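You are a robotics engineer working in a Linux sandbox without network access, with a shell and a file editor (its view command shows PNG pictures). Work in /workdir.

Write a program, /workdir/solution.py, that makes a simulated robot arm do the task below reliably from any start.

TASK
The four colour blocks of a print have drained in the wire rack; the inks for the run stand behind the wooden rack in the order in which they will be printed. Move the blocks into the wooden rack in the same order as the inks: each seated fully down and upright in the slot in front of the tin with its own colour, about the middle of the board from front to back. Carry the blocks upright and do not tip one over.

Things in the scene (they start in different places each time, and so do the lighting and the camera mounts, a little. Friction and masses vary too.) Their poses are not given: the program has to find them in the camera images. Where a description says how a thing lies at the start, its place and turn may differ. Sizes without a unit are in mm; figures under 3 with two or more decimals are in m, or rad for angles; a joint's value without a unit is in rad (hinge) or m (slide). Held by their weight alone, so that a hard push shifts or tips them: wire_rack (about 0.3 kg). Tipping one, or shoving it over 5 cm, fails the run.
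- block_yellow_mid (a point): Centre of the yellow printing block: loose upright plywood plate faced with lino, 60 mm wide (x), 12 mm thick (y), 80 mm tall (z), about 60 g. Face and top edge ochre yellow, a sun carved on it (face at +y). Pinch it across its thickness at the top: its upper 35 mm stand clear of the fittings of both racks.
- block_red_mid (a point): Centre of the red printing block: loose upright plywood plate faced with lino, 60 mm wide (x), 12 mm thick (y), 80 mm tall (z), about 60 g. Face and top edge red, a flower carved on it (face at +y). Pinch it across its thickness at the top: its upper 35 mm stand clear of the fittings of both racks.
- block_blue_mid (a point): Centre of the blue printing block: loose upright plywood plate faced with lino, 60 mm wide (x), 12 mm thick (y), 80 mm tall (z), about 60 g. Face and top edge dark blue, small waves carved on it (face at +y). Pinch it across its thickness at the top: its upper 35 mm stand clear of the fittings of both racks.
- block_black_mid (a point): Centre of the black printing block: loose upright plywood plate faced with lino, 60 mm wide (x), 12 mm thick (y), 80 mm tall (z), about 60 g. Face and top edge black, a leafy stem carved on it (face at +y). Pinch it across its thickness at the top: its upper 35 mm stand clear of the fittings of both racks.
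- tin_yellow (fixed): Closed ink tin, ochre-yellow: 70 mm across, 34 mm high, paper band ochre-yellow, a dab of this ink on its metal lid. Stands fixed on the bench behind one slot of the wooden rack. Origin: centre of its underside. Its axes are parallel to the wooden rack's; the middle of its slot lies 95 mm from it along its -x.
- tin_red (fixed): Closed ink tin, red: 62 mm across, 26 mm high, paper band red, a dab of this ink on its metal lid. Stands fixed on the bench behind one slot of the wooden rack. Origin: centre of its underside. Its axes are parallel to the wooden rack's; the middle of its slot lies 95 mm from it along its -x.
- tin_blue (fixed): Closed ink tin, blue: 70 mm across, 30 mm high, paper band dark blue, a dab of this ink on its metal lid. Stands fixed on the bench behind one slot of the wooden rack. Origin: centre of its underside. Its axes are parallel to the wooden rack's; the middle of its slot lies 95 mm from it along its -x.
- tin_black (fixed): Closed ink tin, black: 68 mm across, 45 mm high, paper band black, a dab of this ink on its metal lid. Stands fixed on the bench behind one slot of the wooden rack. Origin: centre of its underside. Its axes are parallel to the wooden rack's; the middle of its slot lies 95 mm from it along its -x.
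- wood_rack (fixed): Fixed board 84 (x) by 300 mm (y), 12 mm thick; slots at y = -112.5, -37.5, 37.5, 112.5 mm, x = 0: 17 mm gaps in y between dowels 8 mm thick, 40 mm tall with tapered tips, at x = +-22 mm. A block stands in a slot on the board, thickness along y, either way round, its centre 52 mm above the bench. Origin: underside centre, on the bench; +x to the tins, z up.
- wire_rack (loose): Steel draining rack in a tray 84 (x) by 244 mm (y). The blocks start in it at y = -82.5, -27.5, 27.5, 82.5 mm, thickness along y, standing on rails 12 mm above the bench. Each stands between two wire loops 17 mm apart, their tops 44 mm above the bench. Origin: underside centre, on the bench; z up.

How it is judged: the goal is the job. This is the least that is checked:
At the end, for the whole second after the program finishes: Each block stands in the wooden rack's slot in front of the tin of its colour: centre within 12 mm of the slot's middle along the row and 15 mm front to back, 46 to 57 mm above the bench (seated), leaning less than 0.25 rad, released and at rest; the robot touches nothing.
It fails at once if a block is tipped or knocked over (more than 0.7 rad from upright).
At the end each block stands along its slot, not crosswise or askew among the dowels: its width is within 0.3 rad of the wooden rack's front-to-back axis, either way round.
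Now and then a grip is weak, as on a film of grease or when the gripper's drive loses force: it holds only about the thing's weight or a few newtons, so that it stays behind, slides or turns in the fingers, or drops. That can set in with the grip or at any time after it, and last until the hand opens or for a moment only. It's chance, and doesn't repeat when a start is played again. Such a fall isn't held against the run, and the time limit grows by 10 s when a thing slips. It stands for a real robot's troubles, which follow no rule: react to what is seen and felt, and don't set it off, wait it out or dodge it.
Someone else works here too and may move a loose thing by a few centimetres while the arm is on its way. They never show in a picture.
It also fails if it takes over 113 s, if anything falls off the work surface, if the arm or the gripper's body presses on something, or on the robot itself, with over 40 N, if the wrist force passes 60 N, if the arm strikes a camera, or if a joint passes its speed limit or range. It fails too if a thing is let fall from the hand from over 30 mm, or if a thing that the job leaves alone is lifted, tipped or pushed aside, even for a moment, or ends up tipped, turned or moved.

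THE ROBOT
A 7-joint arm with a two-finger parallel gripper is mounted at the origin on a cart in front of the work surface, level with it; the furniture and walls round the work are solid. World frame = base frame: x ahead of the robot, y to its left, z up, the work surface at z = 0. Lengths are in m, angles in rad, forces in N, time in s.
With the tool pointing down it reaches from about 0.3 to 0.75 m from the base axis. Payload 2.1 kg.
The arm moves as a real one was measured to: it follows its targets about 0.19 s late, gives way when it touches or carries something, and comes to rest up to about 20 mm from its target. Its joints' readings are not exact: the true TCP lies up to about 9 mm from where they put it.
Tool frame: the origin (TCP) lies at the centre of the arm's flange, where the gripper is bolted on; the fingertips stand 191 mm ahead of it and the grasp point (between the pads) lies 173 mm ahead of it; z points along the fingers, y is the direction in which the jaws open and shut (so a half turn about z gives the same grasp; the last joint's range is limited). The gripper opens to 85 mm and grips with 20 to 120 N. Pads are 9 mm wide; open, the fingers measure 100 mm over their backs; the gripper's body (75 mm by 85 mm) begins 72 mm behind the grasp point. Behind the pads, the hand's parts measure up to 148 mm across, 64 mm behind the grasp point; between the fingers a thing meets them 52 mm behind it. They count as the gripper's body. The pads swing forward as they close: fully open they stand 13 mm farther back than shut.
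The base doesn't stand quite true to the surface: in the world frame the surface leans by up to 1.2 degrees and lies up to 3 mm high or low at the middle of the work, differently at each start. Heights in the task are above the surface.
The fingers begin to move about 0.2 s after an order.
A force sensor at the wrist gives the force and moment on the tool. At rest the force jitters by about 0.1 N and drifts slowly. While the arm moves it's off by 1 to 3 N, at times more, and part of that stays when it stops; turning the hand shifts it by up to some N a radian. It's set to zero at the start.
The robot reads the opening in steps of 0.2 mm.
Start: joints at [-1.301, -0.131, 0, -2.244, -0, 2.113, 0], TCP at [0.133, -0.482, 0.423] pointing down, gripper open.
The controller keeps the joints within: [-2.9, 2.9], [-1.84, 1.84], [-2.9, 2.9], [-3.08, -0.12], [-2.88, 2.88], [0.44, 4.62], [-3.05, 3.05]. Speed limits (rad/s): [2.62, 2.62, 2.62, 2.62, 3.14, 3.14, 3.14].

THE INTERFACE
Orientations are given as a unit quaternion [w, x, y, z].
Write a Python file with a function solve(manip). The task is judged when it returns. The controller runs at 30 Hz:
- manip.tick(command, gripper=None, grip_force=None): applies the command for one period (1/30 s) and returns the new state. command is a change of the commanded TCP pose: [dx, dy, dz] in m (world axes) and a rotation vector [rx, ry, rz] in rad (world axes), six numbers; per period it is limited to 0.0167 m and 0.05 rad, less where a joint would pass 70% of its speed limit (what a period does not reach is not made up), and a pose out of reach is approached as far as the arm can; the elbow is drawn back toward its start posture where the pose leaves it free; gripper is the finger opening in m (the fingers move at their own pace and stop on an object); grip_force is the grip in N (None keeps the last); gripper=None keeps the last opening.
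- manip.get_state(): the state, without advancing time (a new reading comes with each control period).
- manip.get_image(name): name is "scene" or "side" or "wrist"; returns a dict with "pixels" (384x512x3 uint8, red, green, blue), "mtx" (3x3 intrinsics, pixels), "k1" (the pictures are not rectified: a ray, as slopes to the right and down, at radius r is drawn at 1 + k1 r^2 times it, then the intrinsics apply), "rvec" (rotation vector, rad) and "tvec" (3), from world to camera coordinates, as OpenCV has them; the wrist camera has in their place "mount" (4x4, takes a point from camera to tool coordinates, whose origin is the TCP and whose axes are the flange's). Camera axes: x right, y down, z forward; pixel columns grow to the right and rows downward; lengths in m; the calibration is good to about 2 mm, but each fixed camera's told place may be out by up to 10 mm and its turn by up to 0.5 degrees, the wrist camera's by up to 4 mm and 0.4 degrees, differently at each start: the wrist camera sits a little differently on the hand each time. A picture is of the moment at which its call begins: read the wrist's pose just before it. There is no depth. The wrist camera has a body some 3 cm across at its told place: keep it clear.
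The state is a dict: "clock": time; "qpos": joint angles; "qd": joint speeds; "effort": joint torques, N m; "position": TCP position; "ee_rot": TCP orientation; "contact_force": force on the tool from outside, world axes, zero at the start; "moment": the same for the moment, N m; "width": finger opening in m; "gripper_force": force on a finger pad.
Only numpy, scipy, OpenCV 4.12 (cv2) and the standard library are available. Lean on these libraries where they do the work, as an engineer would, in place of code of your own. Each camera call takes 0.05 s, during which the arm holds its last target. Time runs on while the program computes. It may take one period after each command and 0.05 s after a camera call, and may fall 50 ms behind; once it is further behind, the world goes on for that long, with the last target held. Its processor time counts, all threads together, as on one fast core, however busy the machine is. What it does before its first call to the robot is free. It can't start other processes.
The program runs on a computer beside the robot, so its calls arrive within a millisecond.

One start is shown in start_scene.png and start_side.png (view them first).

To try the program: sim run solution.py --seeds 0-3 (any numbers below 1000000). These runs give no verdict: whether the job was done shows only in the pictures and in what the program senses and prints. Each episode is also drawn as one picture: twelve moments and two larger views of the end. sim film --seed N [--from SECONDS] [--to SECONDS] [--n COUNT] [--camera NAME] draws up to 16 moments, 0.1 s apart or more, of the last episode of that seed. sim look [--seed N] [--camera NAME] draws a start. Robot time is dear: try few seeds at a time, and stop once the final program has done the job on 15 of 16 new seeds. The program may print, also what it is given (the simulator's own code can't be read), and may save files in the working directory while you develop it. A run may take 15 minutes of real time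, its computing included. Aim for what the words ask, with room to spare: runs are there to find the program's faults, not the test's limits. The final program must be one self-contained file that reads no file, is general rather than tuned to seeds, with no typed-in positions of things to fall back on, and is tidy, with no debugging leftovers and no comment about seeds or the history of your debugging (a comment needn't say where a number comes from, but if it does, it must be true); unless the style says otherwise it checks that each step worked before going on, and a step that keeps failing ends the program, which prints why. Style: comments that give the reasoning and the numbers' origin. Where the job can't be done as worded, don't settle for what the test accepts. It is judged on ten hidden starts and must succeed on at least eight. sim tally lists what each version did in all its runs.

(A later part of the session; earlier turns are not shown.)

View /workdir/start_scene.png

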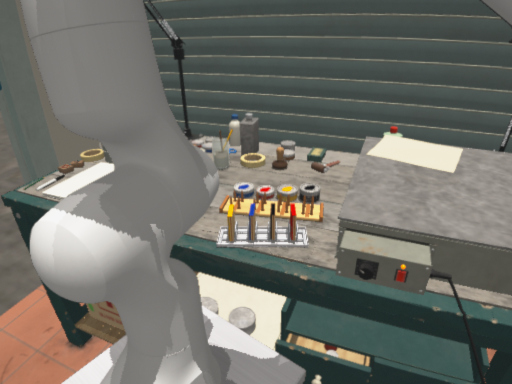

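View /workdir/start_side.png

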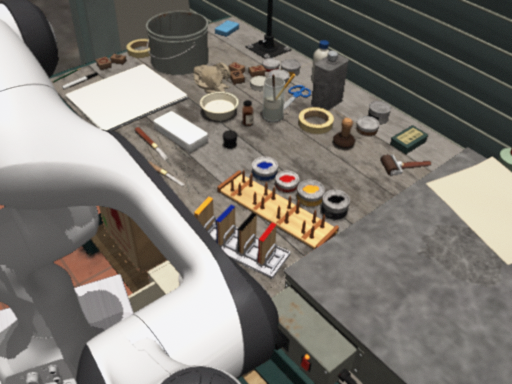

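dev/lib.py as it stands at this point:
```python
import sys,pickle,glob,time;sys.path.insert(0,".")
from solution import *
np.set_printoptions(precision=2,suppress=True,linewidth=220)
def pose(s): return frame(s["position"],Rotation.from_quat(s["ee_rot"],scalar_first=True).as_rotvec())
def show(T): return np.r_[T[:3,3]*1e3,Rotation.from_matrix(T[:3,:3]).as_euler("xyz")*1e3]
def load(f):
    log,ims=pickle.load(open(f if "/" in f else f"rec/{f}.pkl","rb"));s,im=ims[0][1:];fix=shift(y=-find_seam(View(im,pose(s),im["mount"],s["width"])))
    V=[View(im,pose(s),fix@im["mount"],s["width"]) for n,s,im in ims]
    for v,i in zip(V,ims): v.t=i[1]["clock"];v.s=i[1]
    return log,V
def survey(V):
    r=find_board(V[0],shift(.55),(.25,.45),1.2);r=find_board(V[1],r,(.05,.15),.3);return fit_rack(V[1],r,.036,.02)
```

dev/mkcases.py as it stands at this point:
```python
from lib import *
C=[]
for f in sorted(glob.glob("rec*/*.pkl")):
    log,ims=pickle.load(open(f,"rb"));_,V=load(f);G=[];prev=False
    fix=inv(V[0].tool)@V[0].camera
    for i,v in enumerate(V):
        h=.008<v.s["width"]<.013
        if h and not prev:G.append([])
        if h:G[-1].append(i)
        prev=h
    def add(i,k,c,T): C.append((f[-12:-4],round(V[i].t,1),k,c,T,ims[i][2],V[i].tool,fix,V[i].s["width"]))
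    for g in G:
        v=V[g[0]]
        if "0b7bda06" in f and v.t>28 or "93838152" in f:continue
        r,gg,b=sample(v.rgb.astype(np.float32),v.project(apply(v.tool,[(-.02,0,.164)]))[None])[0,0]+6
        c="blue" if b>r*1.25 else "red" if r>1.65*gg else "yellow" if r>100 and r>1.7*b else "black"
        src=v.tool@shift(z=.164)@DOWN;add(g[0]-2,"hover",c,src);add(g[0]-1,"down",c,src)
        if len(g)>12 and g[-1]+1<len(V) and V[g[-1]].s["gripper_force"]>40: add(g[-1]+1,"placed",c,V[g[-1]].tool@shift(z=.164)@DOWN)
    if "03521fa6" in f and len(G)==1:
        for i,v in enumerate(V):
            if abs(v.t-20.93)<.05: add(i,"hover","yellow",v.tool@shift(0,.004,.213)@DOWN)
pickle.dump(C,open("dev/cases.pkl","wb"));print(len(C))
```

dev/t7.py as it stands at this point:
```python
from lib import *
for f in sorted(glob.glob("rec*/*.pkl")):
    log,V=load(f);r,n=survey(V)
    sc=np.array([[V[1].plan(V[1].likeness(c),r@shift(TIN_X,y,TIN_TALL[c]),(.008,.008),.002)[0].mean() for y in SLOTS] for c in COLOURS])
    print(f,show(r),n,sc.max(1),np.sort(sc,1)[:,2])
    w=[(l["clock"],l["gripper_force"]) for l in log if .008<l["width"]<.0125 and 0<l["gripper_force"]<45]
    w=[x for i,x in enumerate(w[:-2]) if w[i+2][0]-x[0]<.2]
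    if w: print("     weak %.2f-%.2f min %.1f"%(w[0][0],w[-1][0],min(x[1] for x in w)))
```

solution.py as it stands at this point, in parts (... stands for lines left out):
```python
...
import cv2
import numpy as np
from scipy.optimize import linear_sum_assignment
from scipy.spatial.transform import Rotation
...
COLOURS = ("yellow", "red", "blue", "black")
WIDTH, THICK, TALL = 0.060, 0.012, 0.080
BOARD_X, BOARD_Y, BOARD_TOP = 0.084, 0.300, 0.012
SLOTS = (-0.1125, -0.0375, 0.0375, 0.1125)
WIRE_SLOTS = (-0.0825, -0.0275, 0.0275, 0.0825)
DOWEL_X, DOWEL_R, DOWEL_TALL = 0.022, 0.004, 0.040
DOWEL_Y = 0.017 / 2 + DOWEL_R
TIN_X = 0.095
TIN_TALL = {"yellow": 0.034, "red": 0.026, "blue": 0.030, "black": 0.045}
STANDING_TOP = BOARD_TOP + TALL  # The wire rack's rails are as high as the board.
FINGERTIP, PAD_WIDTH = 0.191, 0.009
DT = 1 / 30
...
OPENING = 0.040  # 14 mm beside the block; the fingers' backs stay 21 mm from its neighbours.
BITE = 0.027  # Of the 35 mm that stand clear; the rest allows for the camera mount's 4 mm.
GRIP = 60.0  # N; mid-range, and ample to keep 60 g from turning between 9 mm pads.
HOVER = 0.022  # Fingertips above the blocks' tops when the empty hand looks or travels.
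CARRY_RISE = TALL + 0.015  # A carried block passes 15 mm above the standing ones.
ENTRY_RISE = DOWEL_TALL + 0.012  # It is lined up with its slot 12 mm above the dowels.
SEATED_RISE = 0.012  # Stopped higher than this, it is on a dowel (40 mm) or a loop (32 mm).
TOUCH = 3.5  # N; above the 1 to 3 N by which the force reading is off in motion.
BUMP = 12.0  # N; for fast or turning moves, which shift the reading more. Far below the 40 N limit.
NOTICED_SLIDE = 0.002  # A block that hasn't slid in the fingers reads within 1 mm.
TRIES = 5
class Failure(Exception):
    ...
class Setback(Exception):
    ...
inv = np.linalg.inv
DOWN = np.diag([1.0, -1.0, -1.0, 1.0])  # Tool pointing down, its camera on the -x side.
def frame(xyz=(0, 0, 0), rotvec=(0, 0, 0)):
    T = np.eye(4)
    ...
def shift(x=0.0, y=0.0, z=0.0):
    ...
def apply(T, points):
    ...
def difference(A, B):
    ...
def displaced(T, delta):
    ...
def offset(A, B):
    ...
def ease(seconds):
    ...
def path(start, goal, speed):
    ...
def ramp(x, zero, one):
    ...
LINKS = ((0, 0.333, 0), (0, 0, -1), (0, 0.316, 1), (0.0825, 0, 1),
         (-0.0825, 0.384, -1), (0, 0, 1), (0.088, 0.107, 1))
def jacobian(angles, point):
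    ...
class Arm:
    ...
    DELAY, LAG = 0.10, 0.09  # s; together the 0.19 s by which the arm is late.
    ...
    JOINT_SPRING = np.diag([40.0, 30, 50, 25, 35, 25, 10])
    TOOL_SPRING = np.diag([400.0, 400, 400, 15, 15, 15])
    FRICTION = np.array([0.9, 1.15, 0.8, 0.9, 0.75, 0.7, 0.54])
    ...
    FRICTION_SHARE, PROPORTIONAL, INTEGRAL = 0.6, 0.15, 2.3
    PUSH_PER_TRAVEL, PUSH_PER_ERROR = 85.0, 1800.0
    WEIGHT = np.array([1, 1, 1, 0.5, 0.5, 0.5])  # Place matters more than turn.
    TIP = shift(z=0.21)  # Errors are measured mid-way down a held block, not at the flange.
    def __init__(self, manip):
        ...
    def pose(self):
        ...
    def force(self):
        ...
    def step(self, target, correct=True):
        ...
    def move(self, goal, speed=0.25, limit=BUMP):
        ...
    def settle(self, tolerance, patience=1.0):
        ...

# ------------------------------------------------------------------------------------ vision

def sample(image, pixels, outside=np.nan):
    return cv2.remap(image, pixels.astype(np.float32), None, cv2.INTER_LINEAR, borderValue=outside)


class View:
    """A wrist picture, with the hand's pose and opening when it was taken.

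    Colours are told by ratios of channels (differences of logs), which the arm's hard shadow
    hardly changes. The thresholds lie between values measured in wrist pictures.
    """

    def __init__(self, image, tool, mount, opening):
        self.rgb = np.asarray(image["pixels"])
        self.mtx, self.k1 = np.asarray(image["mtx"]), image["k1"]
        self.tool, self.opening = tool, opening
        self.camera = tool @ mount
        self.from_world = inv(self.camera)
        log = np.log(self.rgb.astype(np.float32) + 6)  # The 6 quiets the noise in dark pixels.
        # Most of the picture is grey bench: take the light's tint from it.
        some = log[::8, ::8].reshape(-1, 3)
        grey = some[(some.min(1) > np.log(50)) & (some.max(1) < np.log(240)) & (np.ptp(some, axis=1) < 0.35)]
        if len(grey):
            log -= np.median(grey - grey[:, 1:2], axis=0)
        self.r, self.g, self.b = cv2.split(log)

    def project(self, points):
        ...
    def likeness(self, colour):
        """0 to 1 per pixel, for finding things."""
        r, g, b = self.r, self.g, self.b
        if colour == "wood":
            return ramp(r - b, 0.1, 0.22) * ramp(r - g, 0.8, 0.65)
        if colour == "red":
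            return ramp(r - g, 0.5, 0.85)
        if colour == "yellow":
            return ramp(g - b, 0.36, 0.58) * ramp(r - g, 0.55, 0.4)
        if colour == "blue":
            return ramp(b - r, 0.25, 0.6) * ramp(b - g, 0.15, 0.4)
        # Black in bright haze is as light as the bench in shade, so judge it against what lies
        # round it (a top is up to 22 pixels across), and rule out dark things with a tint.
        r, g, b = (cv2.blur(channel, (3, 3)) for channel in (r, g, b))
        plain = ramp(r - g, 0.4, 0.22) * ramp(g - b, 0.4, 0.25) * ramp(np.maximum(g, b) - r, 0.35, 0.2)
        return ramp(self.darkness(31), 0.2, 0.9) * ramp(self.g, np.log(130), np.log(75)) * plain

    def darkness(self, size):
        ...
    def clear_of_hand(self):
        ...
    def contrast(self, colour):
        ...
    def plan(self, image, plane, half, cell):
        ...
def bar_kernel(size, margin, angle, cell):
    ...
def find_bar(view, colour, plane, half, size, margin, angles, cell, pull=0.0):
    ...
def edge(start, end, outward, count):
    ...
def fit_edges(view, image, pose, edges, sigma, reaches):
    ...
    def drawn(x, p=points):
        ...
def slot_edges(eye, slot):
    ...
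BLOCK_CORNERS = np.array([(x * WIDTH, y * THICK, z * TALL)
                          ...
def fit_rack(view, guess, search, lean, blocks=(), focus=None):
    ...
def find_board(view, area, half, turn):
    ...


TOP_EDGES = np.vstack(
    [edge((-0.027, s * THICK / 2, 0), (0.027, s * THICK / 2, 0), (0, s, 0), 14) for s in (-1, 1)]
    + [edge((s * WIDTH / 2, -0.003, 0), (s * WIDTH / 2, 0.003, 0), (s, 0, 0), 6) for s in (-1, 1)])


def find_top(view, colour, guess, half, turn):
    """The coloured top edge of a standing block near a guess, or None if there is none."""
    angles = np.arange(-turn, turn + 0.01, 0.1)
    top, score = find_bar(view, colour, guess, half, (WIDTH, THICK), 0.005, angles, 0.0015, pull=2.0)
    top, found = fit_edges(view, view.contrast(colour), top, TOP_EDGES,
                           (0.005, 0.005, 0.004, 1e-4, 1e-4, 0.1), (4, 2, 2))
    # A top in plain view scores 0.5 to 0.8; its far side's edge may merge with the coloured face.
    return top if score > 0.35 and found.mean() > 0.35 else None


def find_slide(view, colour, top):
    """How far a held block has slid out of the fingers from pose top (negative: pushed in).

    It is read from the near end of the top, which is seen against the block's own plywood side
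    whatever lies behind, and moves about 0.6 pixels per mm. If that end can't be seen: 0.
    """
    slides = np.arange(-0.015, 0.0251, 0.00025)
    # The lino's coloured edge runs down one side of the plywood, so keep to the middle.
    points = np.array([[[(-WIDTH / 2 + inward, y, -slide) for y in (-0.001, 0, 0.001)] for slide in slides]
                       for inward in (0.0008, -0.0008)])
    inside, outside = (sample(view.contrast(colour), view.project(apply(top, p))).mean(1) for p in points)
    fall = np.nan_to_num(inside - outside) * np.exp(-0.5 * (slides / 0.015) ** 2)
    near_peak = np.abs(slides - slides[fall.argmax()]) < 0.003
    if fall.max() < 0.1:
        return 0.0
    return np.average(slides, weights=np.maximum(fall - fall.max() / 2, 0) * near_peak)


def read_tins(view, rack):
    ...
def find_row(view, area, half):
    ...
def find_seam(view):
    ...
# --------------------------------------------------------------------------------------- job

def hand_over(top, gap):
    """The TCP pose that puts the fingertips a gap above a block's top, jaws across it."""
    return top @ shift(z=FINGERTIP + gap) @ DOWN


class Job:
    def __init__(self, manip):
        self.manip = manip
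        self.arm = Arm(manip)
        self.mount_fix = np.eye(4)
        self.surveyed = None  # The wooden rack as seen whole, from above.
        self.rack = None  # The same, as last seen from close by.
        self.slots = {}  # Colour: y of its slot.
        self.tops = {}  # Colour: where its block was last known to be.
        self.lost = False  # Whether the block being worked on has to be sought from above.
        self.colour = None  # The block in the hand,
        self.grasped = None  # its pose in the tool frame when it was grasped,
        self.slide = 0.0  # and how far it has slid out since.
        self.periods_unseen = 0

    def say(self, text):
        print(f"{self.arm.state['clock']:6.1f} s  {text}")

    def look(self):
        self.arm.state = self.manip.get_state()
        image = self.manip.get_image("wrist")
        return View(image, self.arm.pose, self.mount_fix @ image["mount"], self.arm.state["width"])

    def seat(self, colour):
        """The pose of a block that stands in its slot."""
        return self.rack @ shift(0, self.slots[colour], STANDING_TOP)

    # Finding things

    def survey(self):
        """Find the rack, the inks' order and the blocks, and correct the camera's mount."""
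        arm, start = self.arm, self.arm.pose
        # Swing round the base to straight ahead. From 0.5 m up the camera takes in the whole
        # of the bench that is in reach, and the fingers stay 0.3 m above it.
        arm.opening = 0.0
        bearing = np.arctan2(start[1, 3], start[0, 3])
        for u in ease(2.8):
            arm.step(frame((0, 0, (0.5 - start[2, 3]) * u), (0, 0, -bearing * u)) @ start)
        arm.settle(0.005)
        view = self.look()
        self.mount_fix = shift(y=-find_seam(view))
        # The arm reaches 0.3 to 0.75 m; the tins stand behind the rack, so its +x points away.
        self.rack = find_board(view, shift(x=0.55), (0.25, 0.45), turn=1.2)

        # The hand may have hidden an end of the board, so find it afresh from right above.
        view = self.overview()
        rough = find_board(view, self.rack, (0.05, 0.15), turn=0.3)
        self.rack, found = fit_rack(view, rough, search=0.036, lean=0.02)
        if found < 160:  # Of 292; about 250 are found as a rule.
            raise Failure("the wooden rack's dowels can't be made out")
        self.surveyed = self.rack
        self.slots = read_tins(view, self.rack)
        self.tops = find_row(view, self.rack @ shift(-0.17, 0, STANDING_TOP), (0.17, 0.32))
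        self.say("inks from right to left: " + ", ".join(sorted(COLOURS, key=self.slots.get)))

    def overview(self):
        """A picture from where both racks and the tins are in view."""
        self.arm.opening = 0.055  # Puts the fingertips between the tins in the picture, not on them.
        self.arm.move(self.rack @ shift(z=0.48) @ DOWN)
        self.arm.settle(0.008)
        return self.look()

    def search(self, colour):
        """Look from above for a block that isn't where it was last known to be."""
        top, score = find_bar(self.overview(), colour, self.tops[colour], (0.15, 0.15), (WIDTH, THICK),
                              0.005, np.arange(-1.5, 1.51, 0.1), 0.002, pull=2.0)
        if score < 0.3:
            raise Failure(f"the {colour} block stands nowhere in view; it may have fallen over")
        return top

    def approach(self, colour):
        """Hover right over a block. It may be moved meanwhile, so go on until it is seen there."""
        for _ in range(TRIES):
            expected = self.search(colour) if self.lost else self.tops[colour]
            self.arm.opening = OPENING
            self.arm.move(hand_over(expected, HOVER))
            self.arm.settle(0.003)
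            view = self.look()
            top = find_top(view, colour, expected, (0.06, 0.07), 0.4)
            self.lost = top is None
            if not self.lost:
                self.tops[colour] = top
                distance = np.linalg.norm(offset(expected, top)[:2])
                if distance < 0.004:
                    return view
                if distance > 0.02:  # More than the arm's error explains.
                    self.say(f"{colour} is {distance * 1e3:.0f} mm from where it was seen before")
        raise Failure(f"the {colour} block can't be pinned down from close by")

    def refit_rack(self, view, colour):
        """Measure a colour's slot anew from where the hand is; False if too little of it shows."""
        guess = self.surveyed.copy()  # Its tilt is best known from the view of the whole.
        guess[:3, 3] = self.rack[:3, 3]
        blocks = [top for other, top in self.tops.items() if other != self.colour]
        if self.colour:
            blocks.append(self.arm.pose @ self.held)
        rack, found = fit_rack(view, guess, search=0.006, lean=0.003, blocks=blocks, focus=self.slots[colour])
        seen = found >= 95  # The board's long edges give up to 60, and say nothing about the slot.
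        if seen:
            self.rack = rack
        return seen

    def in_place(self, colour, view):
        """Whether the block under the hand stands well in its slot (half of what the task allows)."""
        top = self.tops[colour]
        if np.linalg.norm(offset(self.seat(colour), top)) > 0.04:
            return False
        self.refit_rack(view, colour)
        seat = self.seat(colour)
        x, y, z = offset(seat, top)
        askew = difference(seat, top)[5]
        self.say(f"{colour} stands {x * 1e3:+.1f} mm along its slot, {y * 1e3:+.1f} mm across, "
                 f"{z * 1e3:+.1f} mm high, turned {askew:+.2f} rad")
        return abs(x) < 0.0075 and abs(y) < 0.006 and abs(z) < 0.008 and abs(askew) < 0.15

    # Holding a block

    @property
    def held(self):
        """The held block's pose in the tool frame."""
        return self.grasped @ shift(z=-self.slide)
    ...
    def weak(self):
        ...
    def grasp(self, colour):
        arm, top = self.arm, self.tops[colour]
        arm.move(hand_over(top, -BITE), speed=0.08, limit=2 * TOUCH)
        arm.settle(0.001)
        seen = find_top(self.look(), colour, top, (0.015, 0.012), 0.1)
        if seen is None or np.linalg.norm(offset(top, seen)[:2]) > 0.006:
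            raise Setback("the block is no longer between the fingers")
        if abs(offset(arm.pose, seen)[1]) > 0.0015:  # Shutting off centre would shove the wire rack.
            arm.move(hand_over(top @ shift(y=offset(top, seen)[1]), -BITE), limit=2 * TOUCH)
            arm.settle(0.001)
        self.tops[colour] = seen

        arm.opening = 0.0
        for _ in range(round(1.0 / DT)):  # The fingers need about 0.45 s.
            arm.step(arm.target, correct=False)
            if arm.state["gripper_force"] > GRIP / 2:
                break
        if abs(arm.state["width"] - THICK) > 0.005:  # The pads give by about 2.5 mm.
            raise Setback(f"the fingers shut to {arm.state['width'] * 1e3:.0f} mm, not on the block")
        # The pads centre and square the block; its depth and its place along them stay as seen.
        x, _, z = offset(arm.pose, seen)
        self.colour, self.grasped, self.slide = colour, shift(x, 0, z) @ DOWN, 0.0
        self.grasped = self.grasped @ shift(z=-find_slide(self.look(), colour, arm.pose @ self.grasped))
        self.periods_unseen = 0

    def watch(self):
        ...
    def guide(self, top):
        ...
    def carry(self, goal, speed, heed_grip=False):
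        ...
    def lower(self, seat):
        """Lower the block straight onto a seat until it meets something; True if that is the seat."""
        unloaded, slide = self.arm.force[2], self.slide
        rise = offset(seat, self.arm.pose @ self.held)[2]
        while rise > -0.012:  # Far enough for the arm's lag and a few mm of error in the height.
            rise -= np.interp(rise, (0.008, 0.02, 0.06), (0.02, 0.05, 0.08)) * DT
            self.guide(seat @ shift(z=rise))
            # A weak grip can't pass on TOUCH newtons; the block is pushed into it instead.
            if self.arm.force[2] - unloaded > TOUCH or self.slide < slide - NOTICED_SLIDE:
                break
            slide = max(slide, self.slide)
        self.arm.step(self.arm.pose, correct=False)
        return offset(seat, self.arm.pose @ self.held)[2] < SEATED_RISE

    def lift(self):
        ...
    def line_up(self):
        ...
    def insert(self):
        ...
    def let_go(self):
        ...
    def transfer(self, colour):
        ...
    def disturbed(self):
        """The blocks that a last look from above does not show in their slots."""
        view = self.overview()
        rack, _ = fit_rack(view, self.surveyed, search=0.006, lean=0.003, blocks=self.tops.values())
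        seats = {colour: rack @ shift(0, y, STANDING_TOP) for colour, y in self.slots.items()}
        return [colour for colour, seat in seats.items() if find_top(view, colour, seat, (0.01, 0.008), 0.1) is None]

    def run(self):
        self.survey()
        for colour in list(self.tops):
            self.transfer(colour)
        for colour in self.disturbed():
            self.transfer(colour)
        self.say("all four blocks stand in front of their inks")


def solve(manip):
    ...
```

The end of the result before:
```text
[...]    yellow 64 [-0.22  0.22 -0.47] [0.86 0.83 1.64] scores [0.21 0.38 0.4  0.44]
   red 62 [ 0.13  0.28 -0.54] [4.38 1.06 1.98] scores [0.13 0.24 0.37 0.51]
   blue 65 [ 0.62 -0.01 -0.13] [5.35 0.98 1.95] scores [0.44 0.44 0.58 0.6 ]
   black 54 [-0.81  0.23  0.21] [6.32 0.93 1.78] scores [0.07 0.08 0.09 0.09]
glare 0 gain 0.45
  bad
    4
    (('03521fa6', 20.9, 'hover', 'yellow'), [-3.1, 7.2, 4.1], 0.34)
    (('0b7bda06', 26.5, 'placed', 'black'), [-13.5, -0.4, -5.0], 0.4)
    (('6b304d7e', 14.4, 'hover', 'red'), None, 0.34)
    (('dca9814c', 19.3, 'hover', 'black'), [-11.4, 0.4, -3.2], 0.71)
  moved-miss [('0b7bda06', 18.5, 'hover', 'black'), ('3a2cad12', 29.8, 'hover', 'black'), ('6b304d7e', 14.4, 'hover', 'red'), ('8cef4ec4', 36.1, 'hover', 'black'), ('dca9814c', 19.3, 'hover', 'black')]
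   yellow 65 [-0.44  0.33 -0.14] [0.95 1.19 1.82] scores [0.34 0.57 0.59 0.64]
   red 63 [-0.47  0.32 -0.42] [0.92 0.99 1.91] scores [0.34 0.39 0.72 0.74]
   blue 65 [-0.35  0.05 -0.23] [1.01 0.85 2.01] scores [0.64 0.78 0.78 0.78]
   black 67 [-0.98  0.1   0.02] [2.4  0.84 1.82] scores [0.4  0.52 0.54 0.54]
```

```bash
cd /workdir; python3 - <<'E'
s=open("solution.py").read()
def rep(a,b):
    global s
    assert s.count(a)==1,a
    s=s.replace(a,b)
rep('''class View:
''','''LINEAR = ((np.arange(256) / 255) ** 2.2).astype(np.float32)  # Pixel value to light.


def without_glare(rgb):
    """The picture less the veil that the white tray and the lit board spread over their surroundings.

    On the black gripper that veil measures as a blur, about 32 pixels wide, of the highlights.
    Its strength differs from start to start, but it can't exceed the darkest pixels under it.
    """
    light = LINEAR[rgb]
    small = cv2.resize(light, None, fx=0.25, fy=0.25, interpolation=cv2.INTER_AREA)
    veil = cv2.GaussianBlur(np.maximum(small - 0.6, 0), (0, 0), 8)
    veiled = veil > 0.02
    strength = min(np.percentile(small[veiled] / veil[veiled], 0.5), 1.2) if veiled.any() else 0.0
    veil = cv2.resize(veil * np.float32(0.85 * strength), light.shape[1::-1])
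    return 255 * np.maximum(light - veil, 0.1 * light) ** np.float32(1 / 2.2)


class View:
''')
rep("np.log(self.rgb.astype(np.float32) + 6)  # The 6 quiets the noise in dark pixels.","np.log(without_glare(self.rgb) + 10)  # The 10 quiets the noise in dark pixels.")
rep("ramp(r - g, 0.5, 0.85)","ramp(r - g, 0.3, 0.85) * ramp(g - b, 0.3, 0.15)")
rep("ramp(g - b, 0.36, 0.58)","ramp(g - b, 0.2, 0.6)")
rep("ramp(b - r, 0.25, 0.6) * ramp(b - g, 0.15, 0.4)","ramp(b - r, 0.1, 0.6) * ramp(b - g, 0.1, 0.3)")
rep("plain = ramp(r - g, 0.4, 0.22) * ramp(g - b, 0.4, 0.25) * ramp(np.maximum(g, b) - r, 0.35, 0.2)","plain = ramp(r - g, 0.5, 0.3) * ramp(g - b, 0.5, 0.3) * ramp(np.maximum(g, b) - r, 0.4, 0.25)")
rep("ramp(self.darkness(31), 0.2, 0.9) * ramp(self.g, np.log(130), np.log(75)) * plain","ramp(self.darkness(31), 0.2, 1.3) * ramp(self.g, np.log(150), np.log(85)) * plain")
rep('''    top, found = fit_edges(view, view.contrast(colour), top, TOP_EDGES,
''','''    # The block's plywood side or a tin behind it can prolong the bar, so place it by its two ends.
    image, along = view.contrast(colour), np.arange(-0.03, 0.0301, 0.0005)
    moves = np.outer(along, (1, 0, 0))
    near, far = (np.clip(end_fall(view, image, top, side, moves), 0, None) for side in (-1, 1))
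    far = cv2.dilate(far, np.ones(9)).ravel()  # A few mm of error in the height change the length.
    top = top @ shift(x=along[np.argmax(np.sqrt(near) + np.sqrt(far))])
    top, found = fit_edges(view, image, top, TOP_EDGES,
''')
rep('''def find_top(''','''def end_fall(view, image, top, side, moves):
    """How far the image falls across the top's near (side -1) or far end, for each of some moves."""
    # The lino's coloured edge runs down one side of the plywood, so keep to the middle.
    end = np.array([(side * WIDTH / 2, y, 0) for y in (-0.002, -0.001, 0, 0.001, 0.002)]) + moves[:, None]
    inside, outside = (sample(image, view.project(apply(top, end + (side * x, 0, 0)))).mean(1) for x in (-0.001, 0.001))
    return np.nan_to_num(inside - outside)


def find_top(''')
a=s.index("    # The lino's coloured edge runs down one side of the plywood, so keep to the middle.\n    points");b=s.index("    near_peak =")
s=s[:a]+'''    fall = end_fall(view, view.contrast(colour), top, -1, np.outer(slides, (0, 0, -1)))
    fall *= np.exp(-0.5 * (slides / 0.015) ** 2)  # Small slides are the likelier.
'''+s[b:]
rep("score > 0.35 and found","score > 0.25 and found")
open("solution.py","w").write(s)
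E
python3 dev/ev.py
```

```text
glare 0 gain 1
  bad
    11
    (('03521fa6', 20.9, 'hover', 'yellow'), [-3.1, 7.2, 4.2], 0.55)
    (('04014072', 16.4, 'placed', 'black'), [51.1, -0.2, -8.7], 0.12)
    (('0b7bda06', 26.5, 'placed', 'black'), [15.4, 4.1, -4.7], 0.15)
    (('33056b6c', 16.9, 'placed', 'black'), [-1.1, -7.4, -0.5], 0.16)
    (('3a2cad12', 37.6, 'placed', 'black'), [46.5, 8.7, -3.4], 0.16)
    (('5d20c788', 44.8, 'placed', 'black'), [36.3, -0.6, 4.9], 0.18)
    (('8cef4ec4', 45.1, 'placed', 'black'), None, 0.25)
    (('c7004594', 36.8, 'placed', 'black'), None, 0.11)
    (('53560522', 57.6, 'placed', 'black'), [41.9, -0.6, 2.0], 0.13)
    (('555d2091', 61.5, 'placed', 'black'), [33.1, 2.1, -0.2], 0.18)
  moved-miss []
   yellow 65 [-0.43  0.33 -0.16] [0.98 1.19 1.87] scores [0.55 0.65 0.72 0.74]
   red 64 [-0.42  0.32 -0.46] [0.92 0.98 1.95] scores [0.65 0.69 0.75 0.77]
   blue 65 [-0.3   0.05 -0.31] [1.   0.85 2.02] scores [0.78 0.78 0.78 0.78]
   black 65 [3.49 0.28 0.06] [12.09  1.72  2.07] scores [0.11 0.12 0.13 0.15]
glare 0.25 gain 1.15
  bad
    5
    (('03521fa6', 20.9, 'hover', 'yellow'), [-3.2, 7.2, 4.3], 0.56)
    (('0b7bda06', 26.5, 'placed', 'black'), [15.1, 4.6, -3.6], 0.33)
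    (('1c1f0e38', 25.2, 'placed', 'red'), [32.4, -2.8, -3.3], 0.45)
    (('1c1f0e38', 49.2, 'placed', 'black'), [46.2, 0.3, -4.4], 0.17)
    (('f97cd201', 26.4, 'placed', 'black'), None, 0.19)
  moved-miss []
   yellow 65 [-0.38  0.33 -0.23] [0.96 1.19 1.84] scores [0.56 0.66 0.69 0.69]
   red 64 [ 0.09  0.29 -0.49] [4.18 1.04 1.96] scores [0.45 0.59 0.63 0.73]
   blue 65 [-0.3   0.05 -0.32] [1.02 0.84 2.04] scores [0.78 0.78 0.79 0.79]
   black 66 [0.22 0.2  0.09] [6.14 0.99 1.85] scores [0.17 0.19 0.28 0.33]
glare 0 gain 0.45
  bad
    1
    (('03521fa6', 20.9, 'hover', 'yellow'), [-3.1, 7.2, 4.2], 0.43)
  moved-miss []
   yellow 65 [-0.38  0.33 -0.22] [0.96 1.19 1.83] scores [0.43 0.58 0.61 0.64]
   red 64 [-0.42  0.32 -0.46] [0.91 0.98 1.92] scores [0.49 0.52 0.73 0.74]
   blue 65 [-0.32  0.05 -0.28] [1.02 0.84 2.02] scores [0.66 0.78 0.78 0.78]
   black 67 [-0.65  0.1   0.14] [1.16 0.84 1.69] scores [0.33 0.36 0.38 0.44]
```

```bash
cd /workdir; python3 - <<'E'
s=open("solution.py").read()
def rep(a,b):
    global s
    assert s.count(a)==1,a
    s=s.replace(a,b)
rep("r, g, b = (cv2.blur(channel, (3, 3)) for channel in (r, g, b))","r, g, b = cv2.split(np.log(cv2.blur(self.rgb, (3, 3)) + np.float32(20)))")
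rep("plain = ramp(r - g, 0.5, 0.3) * ramp(g - b, 0.5, 0.3) * ramp(np.maximum(g, b) - r, 0.4, 0.25)","plain = ramp(r - g, 0.45, 0.28) * ramp(g - b, 0.45, 0.28) * ramp(np.maximum(g, b) - r, 0.25, 0.12)")
rep("veiled = veil > 0.02","veiled = veil > 0.01")
open("solution.py","w").write(s)
E
sed -i 's/shift(0,.004,.213)/shift(-.003,-.003,.209)/' dev/mkcases.py; python3 dev/mkcases.py; python3 dev/ev.py
cat > dev/t9.py <<'E'
exec(open("dev/ev.py").read().split("def one")[0])
o=[]
for tag,t,k,gain in (("1c1f0e38",25.2,.25,1.15),("0b7bda06",26.5,0,1),("1c1f0e38",49.2,.25,1.15),("6b304d7e",14.4,0,1)):
    f,t,kind,c,T,im,tool,mount,w=[c for c in C if c[0]==tag and c[1]==t][0];p=glare(im["pixels"],k,gain);v=View(dict(im,pixels=p),tool,mount,w)
    o.append(np.vstack([cv2.resize(x[150:340,190:340],None,fx=2.5,fy=2.5,interpolation=cv2.INTER_CUBIC) for x in (p[...,::-1],without_glare(p)[...,::-1].astype(np.uint8),cv2.cvtColor((v.likeness(c)*255).astype(np.uint8),8))]))
cv2.imwrite("dev/m.png",np.hstack(o))
E
python3 dev/t9.py
```

View /workdir/dev/m.png

```text
261
glare 0 gain 1
  bad
    0
  moved-miss []
   yellow 65 [-0.39  0.22 -0.21] [0.92 0.82 1.79] scores [0.59 0.65 0.72 0.74]
   red 64 [-0.42  0.32 -0.47] [0.92 0.98 1.94] scores [0.62 0.67 0.76 0.77]
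   blue 65 [-0.3   0.05 -0.32] [1.01 0.85 2.02] scores [0.78 0.78 0.78 0.79]
   black 67 [-0.61  0.1   0.05] [1.16 0.84 1.69] scores [0.36 0.4  0.41 0.51]
glare 0.25 gain 1.15
  bad
    8
    (('04014072', 16.4, 'placed', 'black'), [51.0, -0.5, -8.8], 0.09)
    (('1c1f0e38', 25.2, 'placed', 'red'), [32.6, -2.8, -3.4], 0.38)
    (('1c1f0e38', 49.2, 'placed', 'black'), [46.3, 0.4, -4.4], 0.14)
    (('33056b6c', 16.9, 'placed', 'black'), [39.9, -3.0, -0.3], 0.26)
    (('5d20c788', 44.8, 'placed', 'black'), [40.4, -3.2, 0.6], 0.14)
    (('f97cd201', 26.4, 'placed', 'black'), [50.0, 0.2, -5.3], 0.1)
    (('555d2091', 61.5, 'placed', 'black'), [39.8, 1.4, -3.0], 0.16)
    (('df7dccad', 59.5, 'placed', 'black'), [32.2, -3.2, -0.0], 0.15)
  moved-miss []
   yellow 65 [-0.33  0.22 -0.29] [0.9  0.82 1.76] scores [0.59 0.66 0.68 0.69]
   red 64 [ 0.1   0.29 -0.49] [4.19 1.04 1.96] scores [0.38 0.58 0.61 0.72]
   blue 65 [-0.3   0.05 -0.31] [1.02 0.84 2.04] scores [0.78 0.78 0.79 0.79]
   black 67 [ 3.85  0.05 -0.02] [13.5   1.06  2.16] scores [0.09 0.1  0.14 0.14]
glare 0 gain 0.45
  bad
    0
  moved-miss []
   yellow 65 [-0.34  0.22 -0.27] [0.9  0.82 1.75] scores [0.48 0.58 0.61 0.64]
   red 64 [-0.42  0.32 -0.46] [0.91 0.98 1.92] scores [0.49 0.52 0.73 0.74]
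   blue 65 [-0.32  0.05 -0.28] [1.02 0.84 2.02] scores [0.66 0.78 0.78 0.78]
   black 67 [-0.65  0.1   0.14] [1.16 0.84 1.69] scores [0.33 0.36 0.38 0.44]
```

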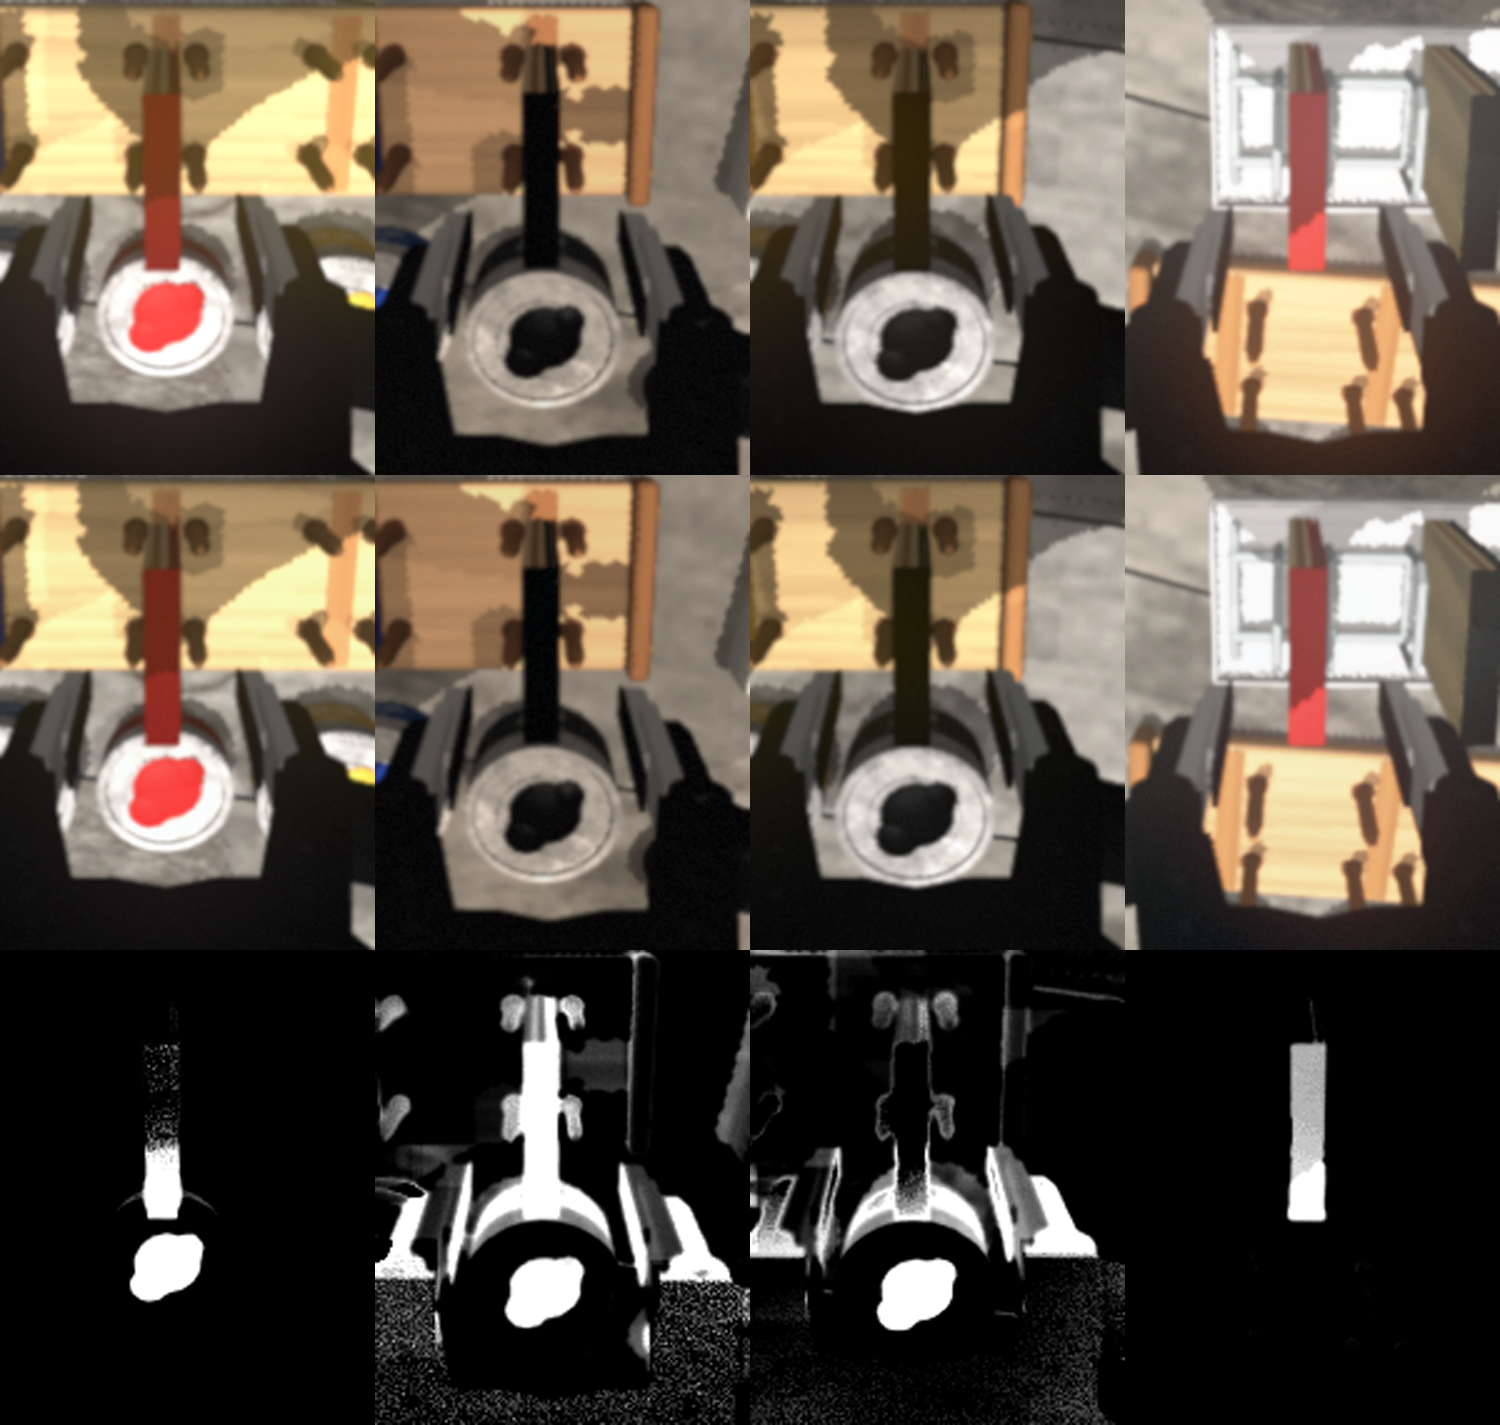

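```bash
cd /workdir; python3 - <<'E'
s=open("solution.py").read()
def rep(a,b):
    global s
    assert s.count(a)==1,a
    s=s.replace(a,b)
rep("plain = ramp(r - g, 0.45, 0.28) * ramp(g - b, 0.45, 0.28) * ramp(np.maximum(g, b) - r, 0.25, 0.12)","plain = ramp(r - g, 0.7, 0.45) * ramp(np.maximum(g, b) - r, 0.25, 0.12)")
rep("and rule out dark things with a tint.","and rule out dark red, green and blue.")
rep("ramp(r - g, 0.3, 0.85) * ramp(g - b, 0.3, 0.15)","ramp(r - g - np.maximum(g - b, 0) / 2, 0.25, 0.8)")
rep("rise = offset(seat, self.arm.pose @ self.held)[2]\n        while","rise = offset(seat, self.arm.target @ self.held)[2]  # The late arm may still be on its way there.\n        while")
open("solution.py","w").write(s)
E
python3 dev/ev.py; python3 - <<'E'
import sys;sys.path.insert(0,"dev")
from lib import *
log,V=load("6b304d7e");im=dict(pixels=V[2].rgb,mtx=V[2].mtx,k1=V[2].k1);t=time.process_time()
for i in range(10):View(im,V[2].tool,np.eye(4),.04)
print("view ms",(time.process_time()-t)*100)
for f in sorted(glob.glob("rec*/*.pkl")):
    log,V=load(f);r,n=survey(V)
    sc=np.array([[V[1].plan(V[1].likeness(c),r@shift(TIN_X,y,TIN_TALL[c]),(.008,.008),.002)[0].mean() for y in SLOTS] for c in COLOURS])
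    tops=find_row(V[1],r@shift(-.17,0,.092),(.17,.32));bs=[find_bar(V[1],c,tops[c],(.005,.005),(WIDTH,THICK),.005,[0],.002)[1] for c in COLOURS]
    sl=[];prev=False
    for v in V:
        h=.008<v.s["width"]<.013 and v.s["gripper_force"]>40
        if h and not prev:
            p=v.project(apply(v.tool,[(-.02,0,.164)]))[None];R,G,B=sample(v.rgb.astype(np.float32),p)[0,0]+6
            c="blue" if B>R*1.25 else "red" if R>1.65*G else "yellow" if R>100 and R>1.7*B else "black";H=shift(z=.164)@DOWN;H=H@shift(z=-find_slide(v,c,v.tool@H))
        if h: sl.append(find_slide(v,c,v.tool@H)*1e3)
        prev=h
    print(f[-12:-4],"board %.2f"%find_bar(V[0],"wood",shift(.55,0,BOARD_TOP),(.25,.45),(BOARD_X,BOARD_Y),.015,np.arange(-1.2,1.21,.05),.005)[1],n,sc.max(1),np.sort(sc,1)[:,2],np.array(bs),np.array([min(sl+[0]),max(sl+[0])]))
E
```

```text
glare 0 gain 1
  bad
    0
  moved-miss []
   yellow 65 [-0.39  0.22 -0.21] [0.92 0.82 1.79] scores [0.59 0.65 0.72 0.74]
   red 64 [-0.42  0.32 -0.47] [0.92 0.98 1.94] scores [0.68 0.73 0.77 0.78]
   blue 65 [-0.3   0.05 -0.32] [1.01 0.85 2.02] scores [0.78 0.78 0.78 0.79]
   black 67 [-0.61  0.1   0.05] [1.16 0.84 1.69] scores [0.36 0.4  0.41 0.51]
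glare 0.25 gain 1.15
  bad
    0
  moved-miss []
   yellow 65 [-0.33  0.22 -0.29] [0.9  0.82 1.76] scores [0.59 0.66 0.68 0.69]
   red 64 [-0.41  0.32 -0.47] [0.92 0.98 1.94] scores [0.64 0.68 0.71 0.76]
   blue 65 [-0.3   0.05 -0.31] [1.02 0.84 2.04] scores [0.78 0.78 0.79 0.79]
   black 67 [-0.72  0.09  0.25] [1.17 0.85 1.71] scores [0.36 0.39 0.42 0.49]
glare 0 gain 0.45
  bad
    0
  moved-miss []
   yellow 65 [-0.34  0.22 -0.27] [0.9  0.82 1.75] scores [0.48 0.58 0.61 0.64]
   red 64 [-0.42  0.32 -0.47] [0.91 0.98 1.92] scores [0.56 0.58 0.75 0.77]
   blue 65 [-0.32  0.05 -0.28] [1.02 0.84 2.02] scores [0.66 0.78 0.78 0.78]
   black 67 [-0.65  0.1   0.14] [1.16 0.84 1.69] scores [0.33 0.36 0.38 0.44]
view ms 7.4205407
03521fa6 board 0.73 251 [1.   1.   1.   0.92] [0.   0.   0.   0.01] [0.79 0.57 0.71 0.5 ] [-0.02  0.73]
04014072 board 0.72 268 [0.92 1.   0.56 1.  ] [0.   0.   0.02 0.36] [0.67 0.69 0.61 0.48] [-0.81  0.52]
0b7bda06 board 0.58 270 [1. 1. 1. 1.] [0.   0.   0.01 0.01] [0.74 0.77 0.52 0.45] [-0.69 15.84]
1c1f0e38 board 0.61 281 [1.   1.   1.   0.97] [0.   0.   0.   0.01] [0.81 0.63 0.63 0.64] [-0.21  0.74]
33056b6c board 0.75 268 [1. 1. 1. 1.] [0.   0.   0.34 0.01] [0.63 0.62 0.57 0.66] [-0.24  0.29]
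3a2cad12 board 0.78 278 [1. 1. 1. 1.] [0.   0.   0.01 0.01] [0.79 0.74 0.6  0.41] [-0.76  0.21]
48fd7235 board 0.77 268 [1. 1. 1. 1.] [0.   0.   0.01 0.  ] [0.61 0.64 0.69 0.42] [-0.26  0.94]
5d20c788 board 0.69 274 [1. 1. 1. 1.] [0.   0.   0.01 0.03] [0.68 0.66 0.81 0.75] [-0.27  0.58]
6b304d7e board 0.70 250 [1.   1.   1.   0.83] [0.   0.   0.   0.01] [0.59 0.78 0.78 0.47] [-0.09  0.  ]
81455453 board 0.73 263 [1. 1. 1. 1.] [0.   0.   0.   0.02] [0.79 0.73 0.8  0.39] [-0.31  0.61]
8cef4ec4 board 0.78 275 [1.   1.   1.   0.89] [0.   0.   0.03 0.  ] [0.8  0.78 0.55 0.6 ] [-0.34  0.69]
a45ce51a board 0.79 276 [1.   1.   1.   0.72] [0.   0.   0.   0.01] [0.79 0.73 0.69 0.47] [-0.23  3.04]
c7004594 board 0.76 269 [1. 1. 1. 1.] [0.   0.   0.03 0.03] [0.55 0.72 0.8  0.58] [-0.08  0.54]
dc2d8a81 board 0.77 249 [1.   1.   0.74 0.99] [0.   0.   0.   0.04] [0.61 0.72 0.81 0.46] [-0.27  0.28]
dca9814c board 0.88 252 [1.   1.   1.   0.86] [0.   0.   0.   0.01] [0.8  0.75 0.68 0.33] [-1.01  0.49]
ec8407a8 board 0.78 243 [0.86 0.85 0.96 0.63] [0.  0.  0.  0.3] [0.57 0.68 0.69 0.49] [-0.19  0.83]
f97cd201 board 0.76 283 [1. 1. 1. 1.] [0.   0.   0.01 0.01] [0.6  0.79 0.81 0.71] [-0.54  0.51]
321585c3 board 0.65 264 [1. 1. 1. 1.] [0.  0.  0.  0.1] [0.8  0.74 0.78 0.59] [-0.2   0.58]
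53560522 board 0.43 281 [1. 1. 1. 1.] [0.   0.   0.01 0.16] [0.79 0.8  0.73 0.43] [-0.33  0.98]
555d2091 board 0.73 281 [1.   1.   1.   0.98] [0.   0.   0.   0.01] [0.78 0.8  0.81 0.72] [-0.14  1.5 ]
8c3d0670 board 0.72 276 [1.   1.   1.   0.99] [0.   0.   0.01 0.03] [0.6  0.68 0.81 0.5 ] [-0.29  0.3 ]
93838152 board 0.58 264 [0.98 1.   1.   0.97] [0.   0.   0.   0.04] [0.6  0.68 0.8  0.56] [-0.1   1.54]
a264ace9 board 0.73 278 [1. 1. 1. 1.] [0.   0.   0.   0.01] [0.64 0.76 0.79 0.46] [-0.29  0.71]
df7dccad board 0.75 284 [1. 1. 1. 1.] [0.   0.   0.   0.01] [0.62 0.67 0.72 0.71] [-0.46  0.61]
```

```bash
cd /workdir; python3 - <<'E'
s=open("solution.py").read()
def rep(a,b):
    global s
    assert s.count(a)==1,a
    s=s.replace(a,b)
rep('''            arm.step(arm.target, correct=False)
            if arm.state["gripper_force"] > GRIP / 2:
                break
''','''            before = arm.state["width"]
            arm.step(arm.target, correct=False)
            if before < OPENING - 0.005 and before - arm.state["width"] < 0.0005:  # Moved, then stopped.
                break
''')
a=s.index("    def in_place");b=s.index("    # Holding a block")
s=s[:a]+'''    def in_place(self, colour, view):
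        """Whether the block under the hand stands well in its slot."""
        top = self.tops[colour]
        if np.linalg.norm(offset(self.seat(colour), top)) > 0.04:
            return False
        self.refit_rack(view, colour)
        x, y, z = offset(self.seat(colour), top) * 1e3
        self.say(f"{colour} stands {x:+.1f} mm along its slot, {y:+.1f} mm across and {z:+.1f} mm high")
        return stands_on(self.seat(colour), top)

'''+s[b:]
rep('''class Job:
''','''def stands_on(seat, top):
    """Whether a block is on its seat: half of what the task allows along, across and in turn.

    The height is known to a few mm only, enough to tell the board from the dowels' tips.
    """
    return (np.abs(offset(seat, top)) < (0.0075, 0.006, 0.01)).all() and abs(difference(seat, top)[5]) < 0.15


class Job:
''')
a=s.index("        seats = {colour: rack @");b=s.index("    def run(self)")
s=s[:a]+'''        doubtful = []
        for colour, y in self.slots.items():
            seat = rack @ shift(0, y, STANDING_TOP)
            top = find_top(view, colour, seat, (0.01, 0.008), 0.1)
            if top is None or not stands_on(seat, top):
                doubtful.append(colour)
        return doubtful

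'''+s[b:]
open("solution.py","w").write(s)
E
cat > dev/inj.py <<'E'

_s,_lo,_ins,_lu=Job.survey,Job.lower,Job.insert,Job.line_up
_n={"ins":0,"low":0}
def survey(self):
    _s(self); c=np.mean([t[:3,3] for t in self.tops.values()],0); M=shift(*c)@frame((.025,-.03,0),(0,0,.15))@shift(*-c)
    self.tops={k:M@t for k,t in self.tops.items()}
def insert(self):
    _n["ins"]+=1;_n["low"]=0;_ins(self)
def lower(self,seat):
    _n["low"]+=1
    if _n["low"]==1 and np.linalg.norm(offset(seat,self.seat(self.colour)))<.001:
        if _n["ins"]==1: self.say("INJ dowel");seat=seat@shift(y=.009);self.carry(seat@shift(z=ENTRY_RISE),.05)
        if _n["ins"]==2: self.say("INJ off-centre");seat=seat@shift(x=.011);self.carry(seat@shift(z=ENTRY_RISE),.05)
        if _n["ins"]==4:
            self.say("INJ drop");self.carry(seat@shift(z=.022),.05);self.arm.opening=.02
            for _ in range(14): self.arm.step(self.arm.target)
            self.arm.move(self.arm.target@shift(z=-.012));self.arm.opening=0.
            for _ in range(20): self.guide(self.arm.target@self.held)
    return _lo(self,seat)
Job.survey,Job.lower,Job.insert=survey,lower,insert
E
cat solution.py dev/inj.py dev/rec.py > dev/run.py; sim run dev/run.py --seeds 25; cat solution.py dev/rec.py > dev/run.py; sim run dev/run.py --seeds 8,9,16
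```

```text
seed 25: stopped at 81.92 s: the program stopped with an error, or used up its computing time (81.92 s, 0.37 s of it while the program computed)
  peaks (forces smoothed over 0.04 s; joint_speed as a share of its limit): {'wrist_N': 8.8, 'joint_speed': 0.33}
  printed:
    Traceback (most recent call last):
      File "/workdir/dev/run.py", line 880, in solve
        _pk.dump((r.log,r.ims),open(f"rec/{tag}.pkl","wb"))
        ~~~~~~~~^^^^^^^^^^^^^^^^^^^^^^^^^^^^^^^^^^^^^^^^^^^
    OSError: [Errno 27] File too large
       6.2 s  inks from right to left: blue, yellow, black, red
       8.3 s  black is 51 mm from where it was seen before
      16.1 s  INJ dowel
      17.2 s  black stopped short of the board; lifting it to try again
      21.2 s  black stands -0.5 mm along its slot, -1.5 mm across and +0.7 mm high
      22.7 s  red is 48 mm from where it was seen before
      30.4 s  INJ off-centre
      35.2 s  red stands +11.8 mm along its slot, -1.0 mm across and -0.0 mm high
      43.9 s  red stands +2.3 mm along its slot, -1.5 mm across and -2.1 mm high
      45.5 s  blue is 48 mm from where it was seen before
      51.5 s  INJ drop
      53.7 s  blue: the block slipped out of the fingers
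      58.1 s  blue stands -10.6 mm along its slot, -2.3 mm across and -0.3 mm high
      65.4 s  blue stands -0.1 mm along its slot, -2.1 mm across and -1.3 mm high
      66.6 s  yellow is 49 mm from where it was seen before
      71.3 s  yellow: the grip went weak, so the block was set back
      80.7 s  yellow stands +2.3 mm along its slot, -0.2 mm across and -0.8 mm high
      81.9 s  all four blocks stand in front of their inks
    rec 3e6f8623
seed 25 drawn, picture: /workdir/pics/film_31_25.png
1 run
seed 8: ran (55.07 s, 0.45 s of it while the program computed)
  peaks (forces smoothed over 0.04 s; joint_speed as a share of its limit): {'wrist_N': 4.1, 'joint_speed': 0.39}
  printed:
       6.5 s  inks from right to left: yellow, red, blue, black
      12.2 s  blue: the grip went weak, so the block was set back
      22.1 s  blue stands +2.3 mm along its slot, -1.0 mm across and -1.2 mm high
      32.1 s  black stands +1.3 mm along its slot, -1.0 mm across and +1.8 mm high
      41.8 s  yellow stands +2.3 mm along its slot, -0.2 mm across and +0.3 mm high
      52.4 s  red stands +1.2 mm along its slot, -0.5 mm across and +0.1 mm high
      53.6 s  all four blocks stand in front of their inks
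    rec 0b7bda06
seed 9: ran (50.96 s, 0.39 s of it while the program computed)
  peaks (forces smoothed over 0.04 s; joint_speed as a share of its limit): {'wrist_N': 5.23, 'joint_speed': 0.35}
  printed:
       6.1 s  inks from right to left: yellow, black, blue, red
      16.4 s  red stands +1.8 mm along its slot, -1.8 mm across and -0.7 mm high
      26.6 s  black stands +1.3 mm along its slot, -1.0 mm across and +1.9 mm high
      36.8 s  blue stands +1.9 mm along its slot, -1.2 mm across and -1.3 mm high
      46.8 s  yellow stands +2.4 mm along its slot, +0.1 mm across and -1.9 mm high
      49.5 s  black stands +3.5 mm along its slot, -0.5 mm across and +3.3 mm high
      49.5 s  all four blocks stand in front of their inks
    rec 6b304d7e
seed 16: ran (49.77 s, 0.42 s of it while the program computed)
  peaks (forces smoothed over 0.04 s; joint_speed as a share of its limit): {'wrist_N': 3.83, 'joint_speed': 0.38}
  printed:
       6.2 s  inks from right to left: yellow, blue, black, red
      16.6 s  black stands +2.4 mm along its slot, -1.3 mm across and +0.5 mm high
      26.2 s  yellow stands +3.1 mm along its slot, +0.5 mm across and -0.5 mm high
      36.9 s  red stands +2.0 mm along its slot, -0.5 mm across and -0.9 mm high
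      47.1 s  blue stands +2.0 mm along its slot, +1.1 mm across and -0.6 mm high
      48.4 s  all four blocks stand in front of their inks
    rec 03521fa6
seed 8 drawn, picture: /workdir/pics/film_34_8.png
seed 9 drawn, picture: /workdir/pics/film_34_9.png
seed 16 drawn, picture: /workdir/pics/film_34_16.png
3 run
```

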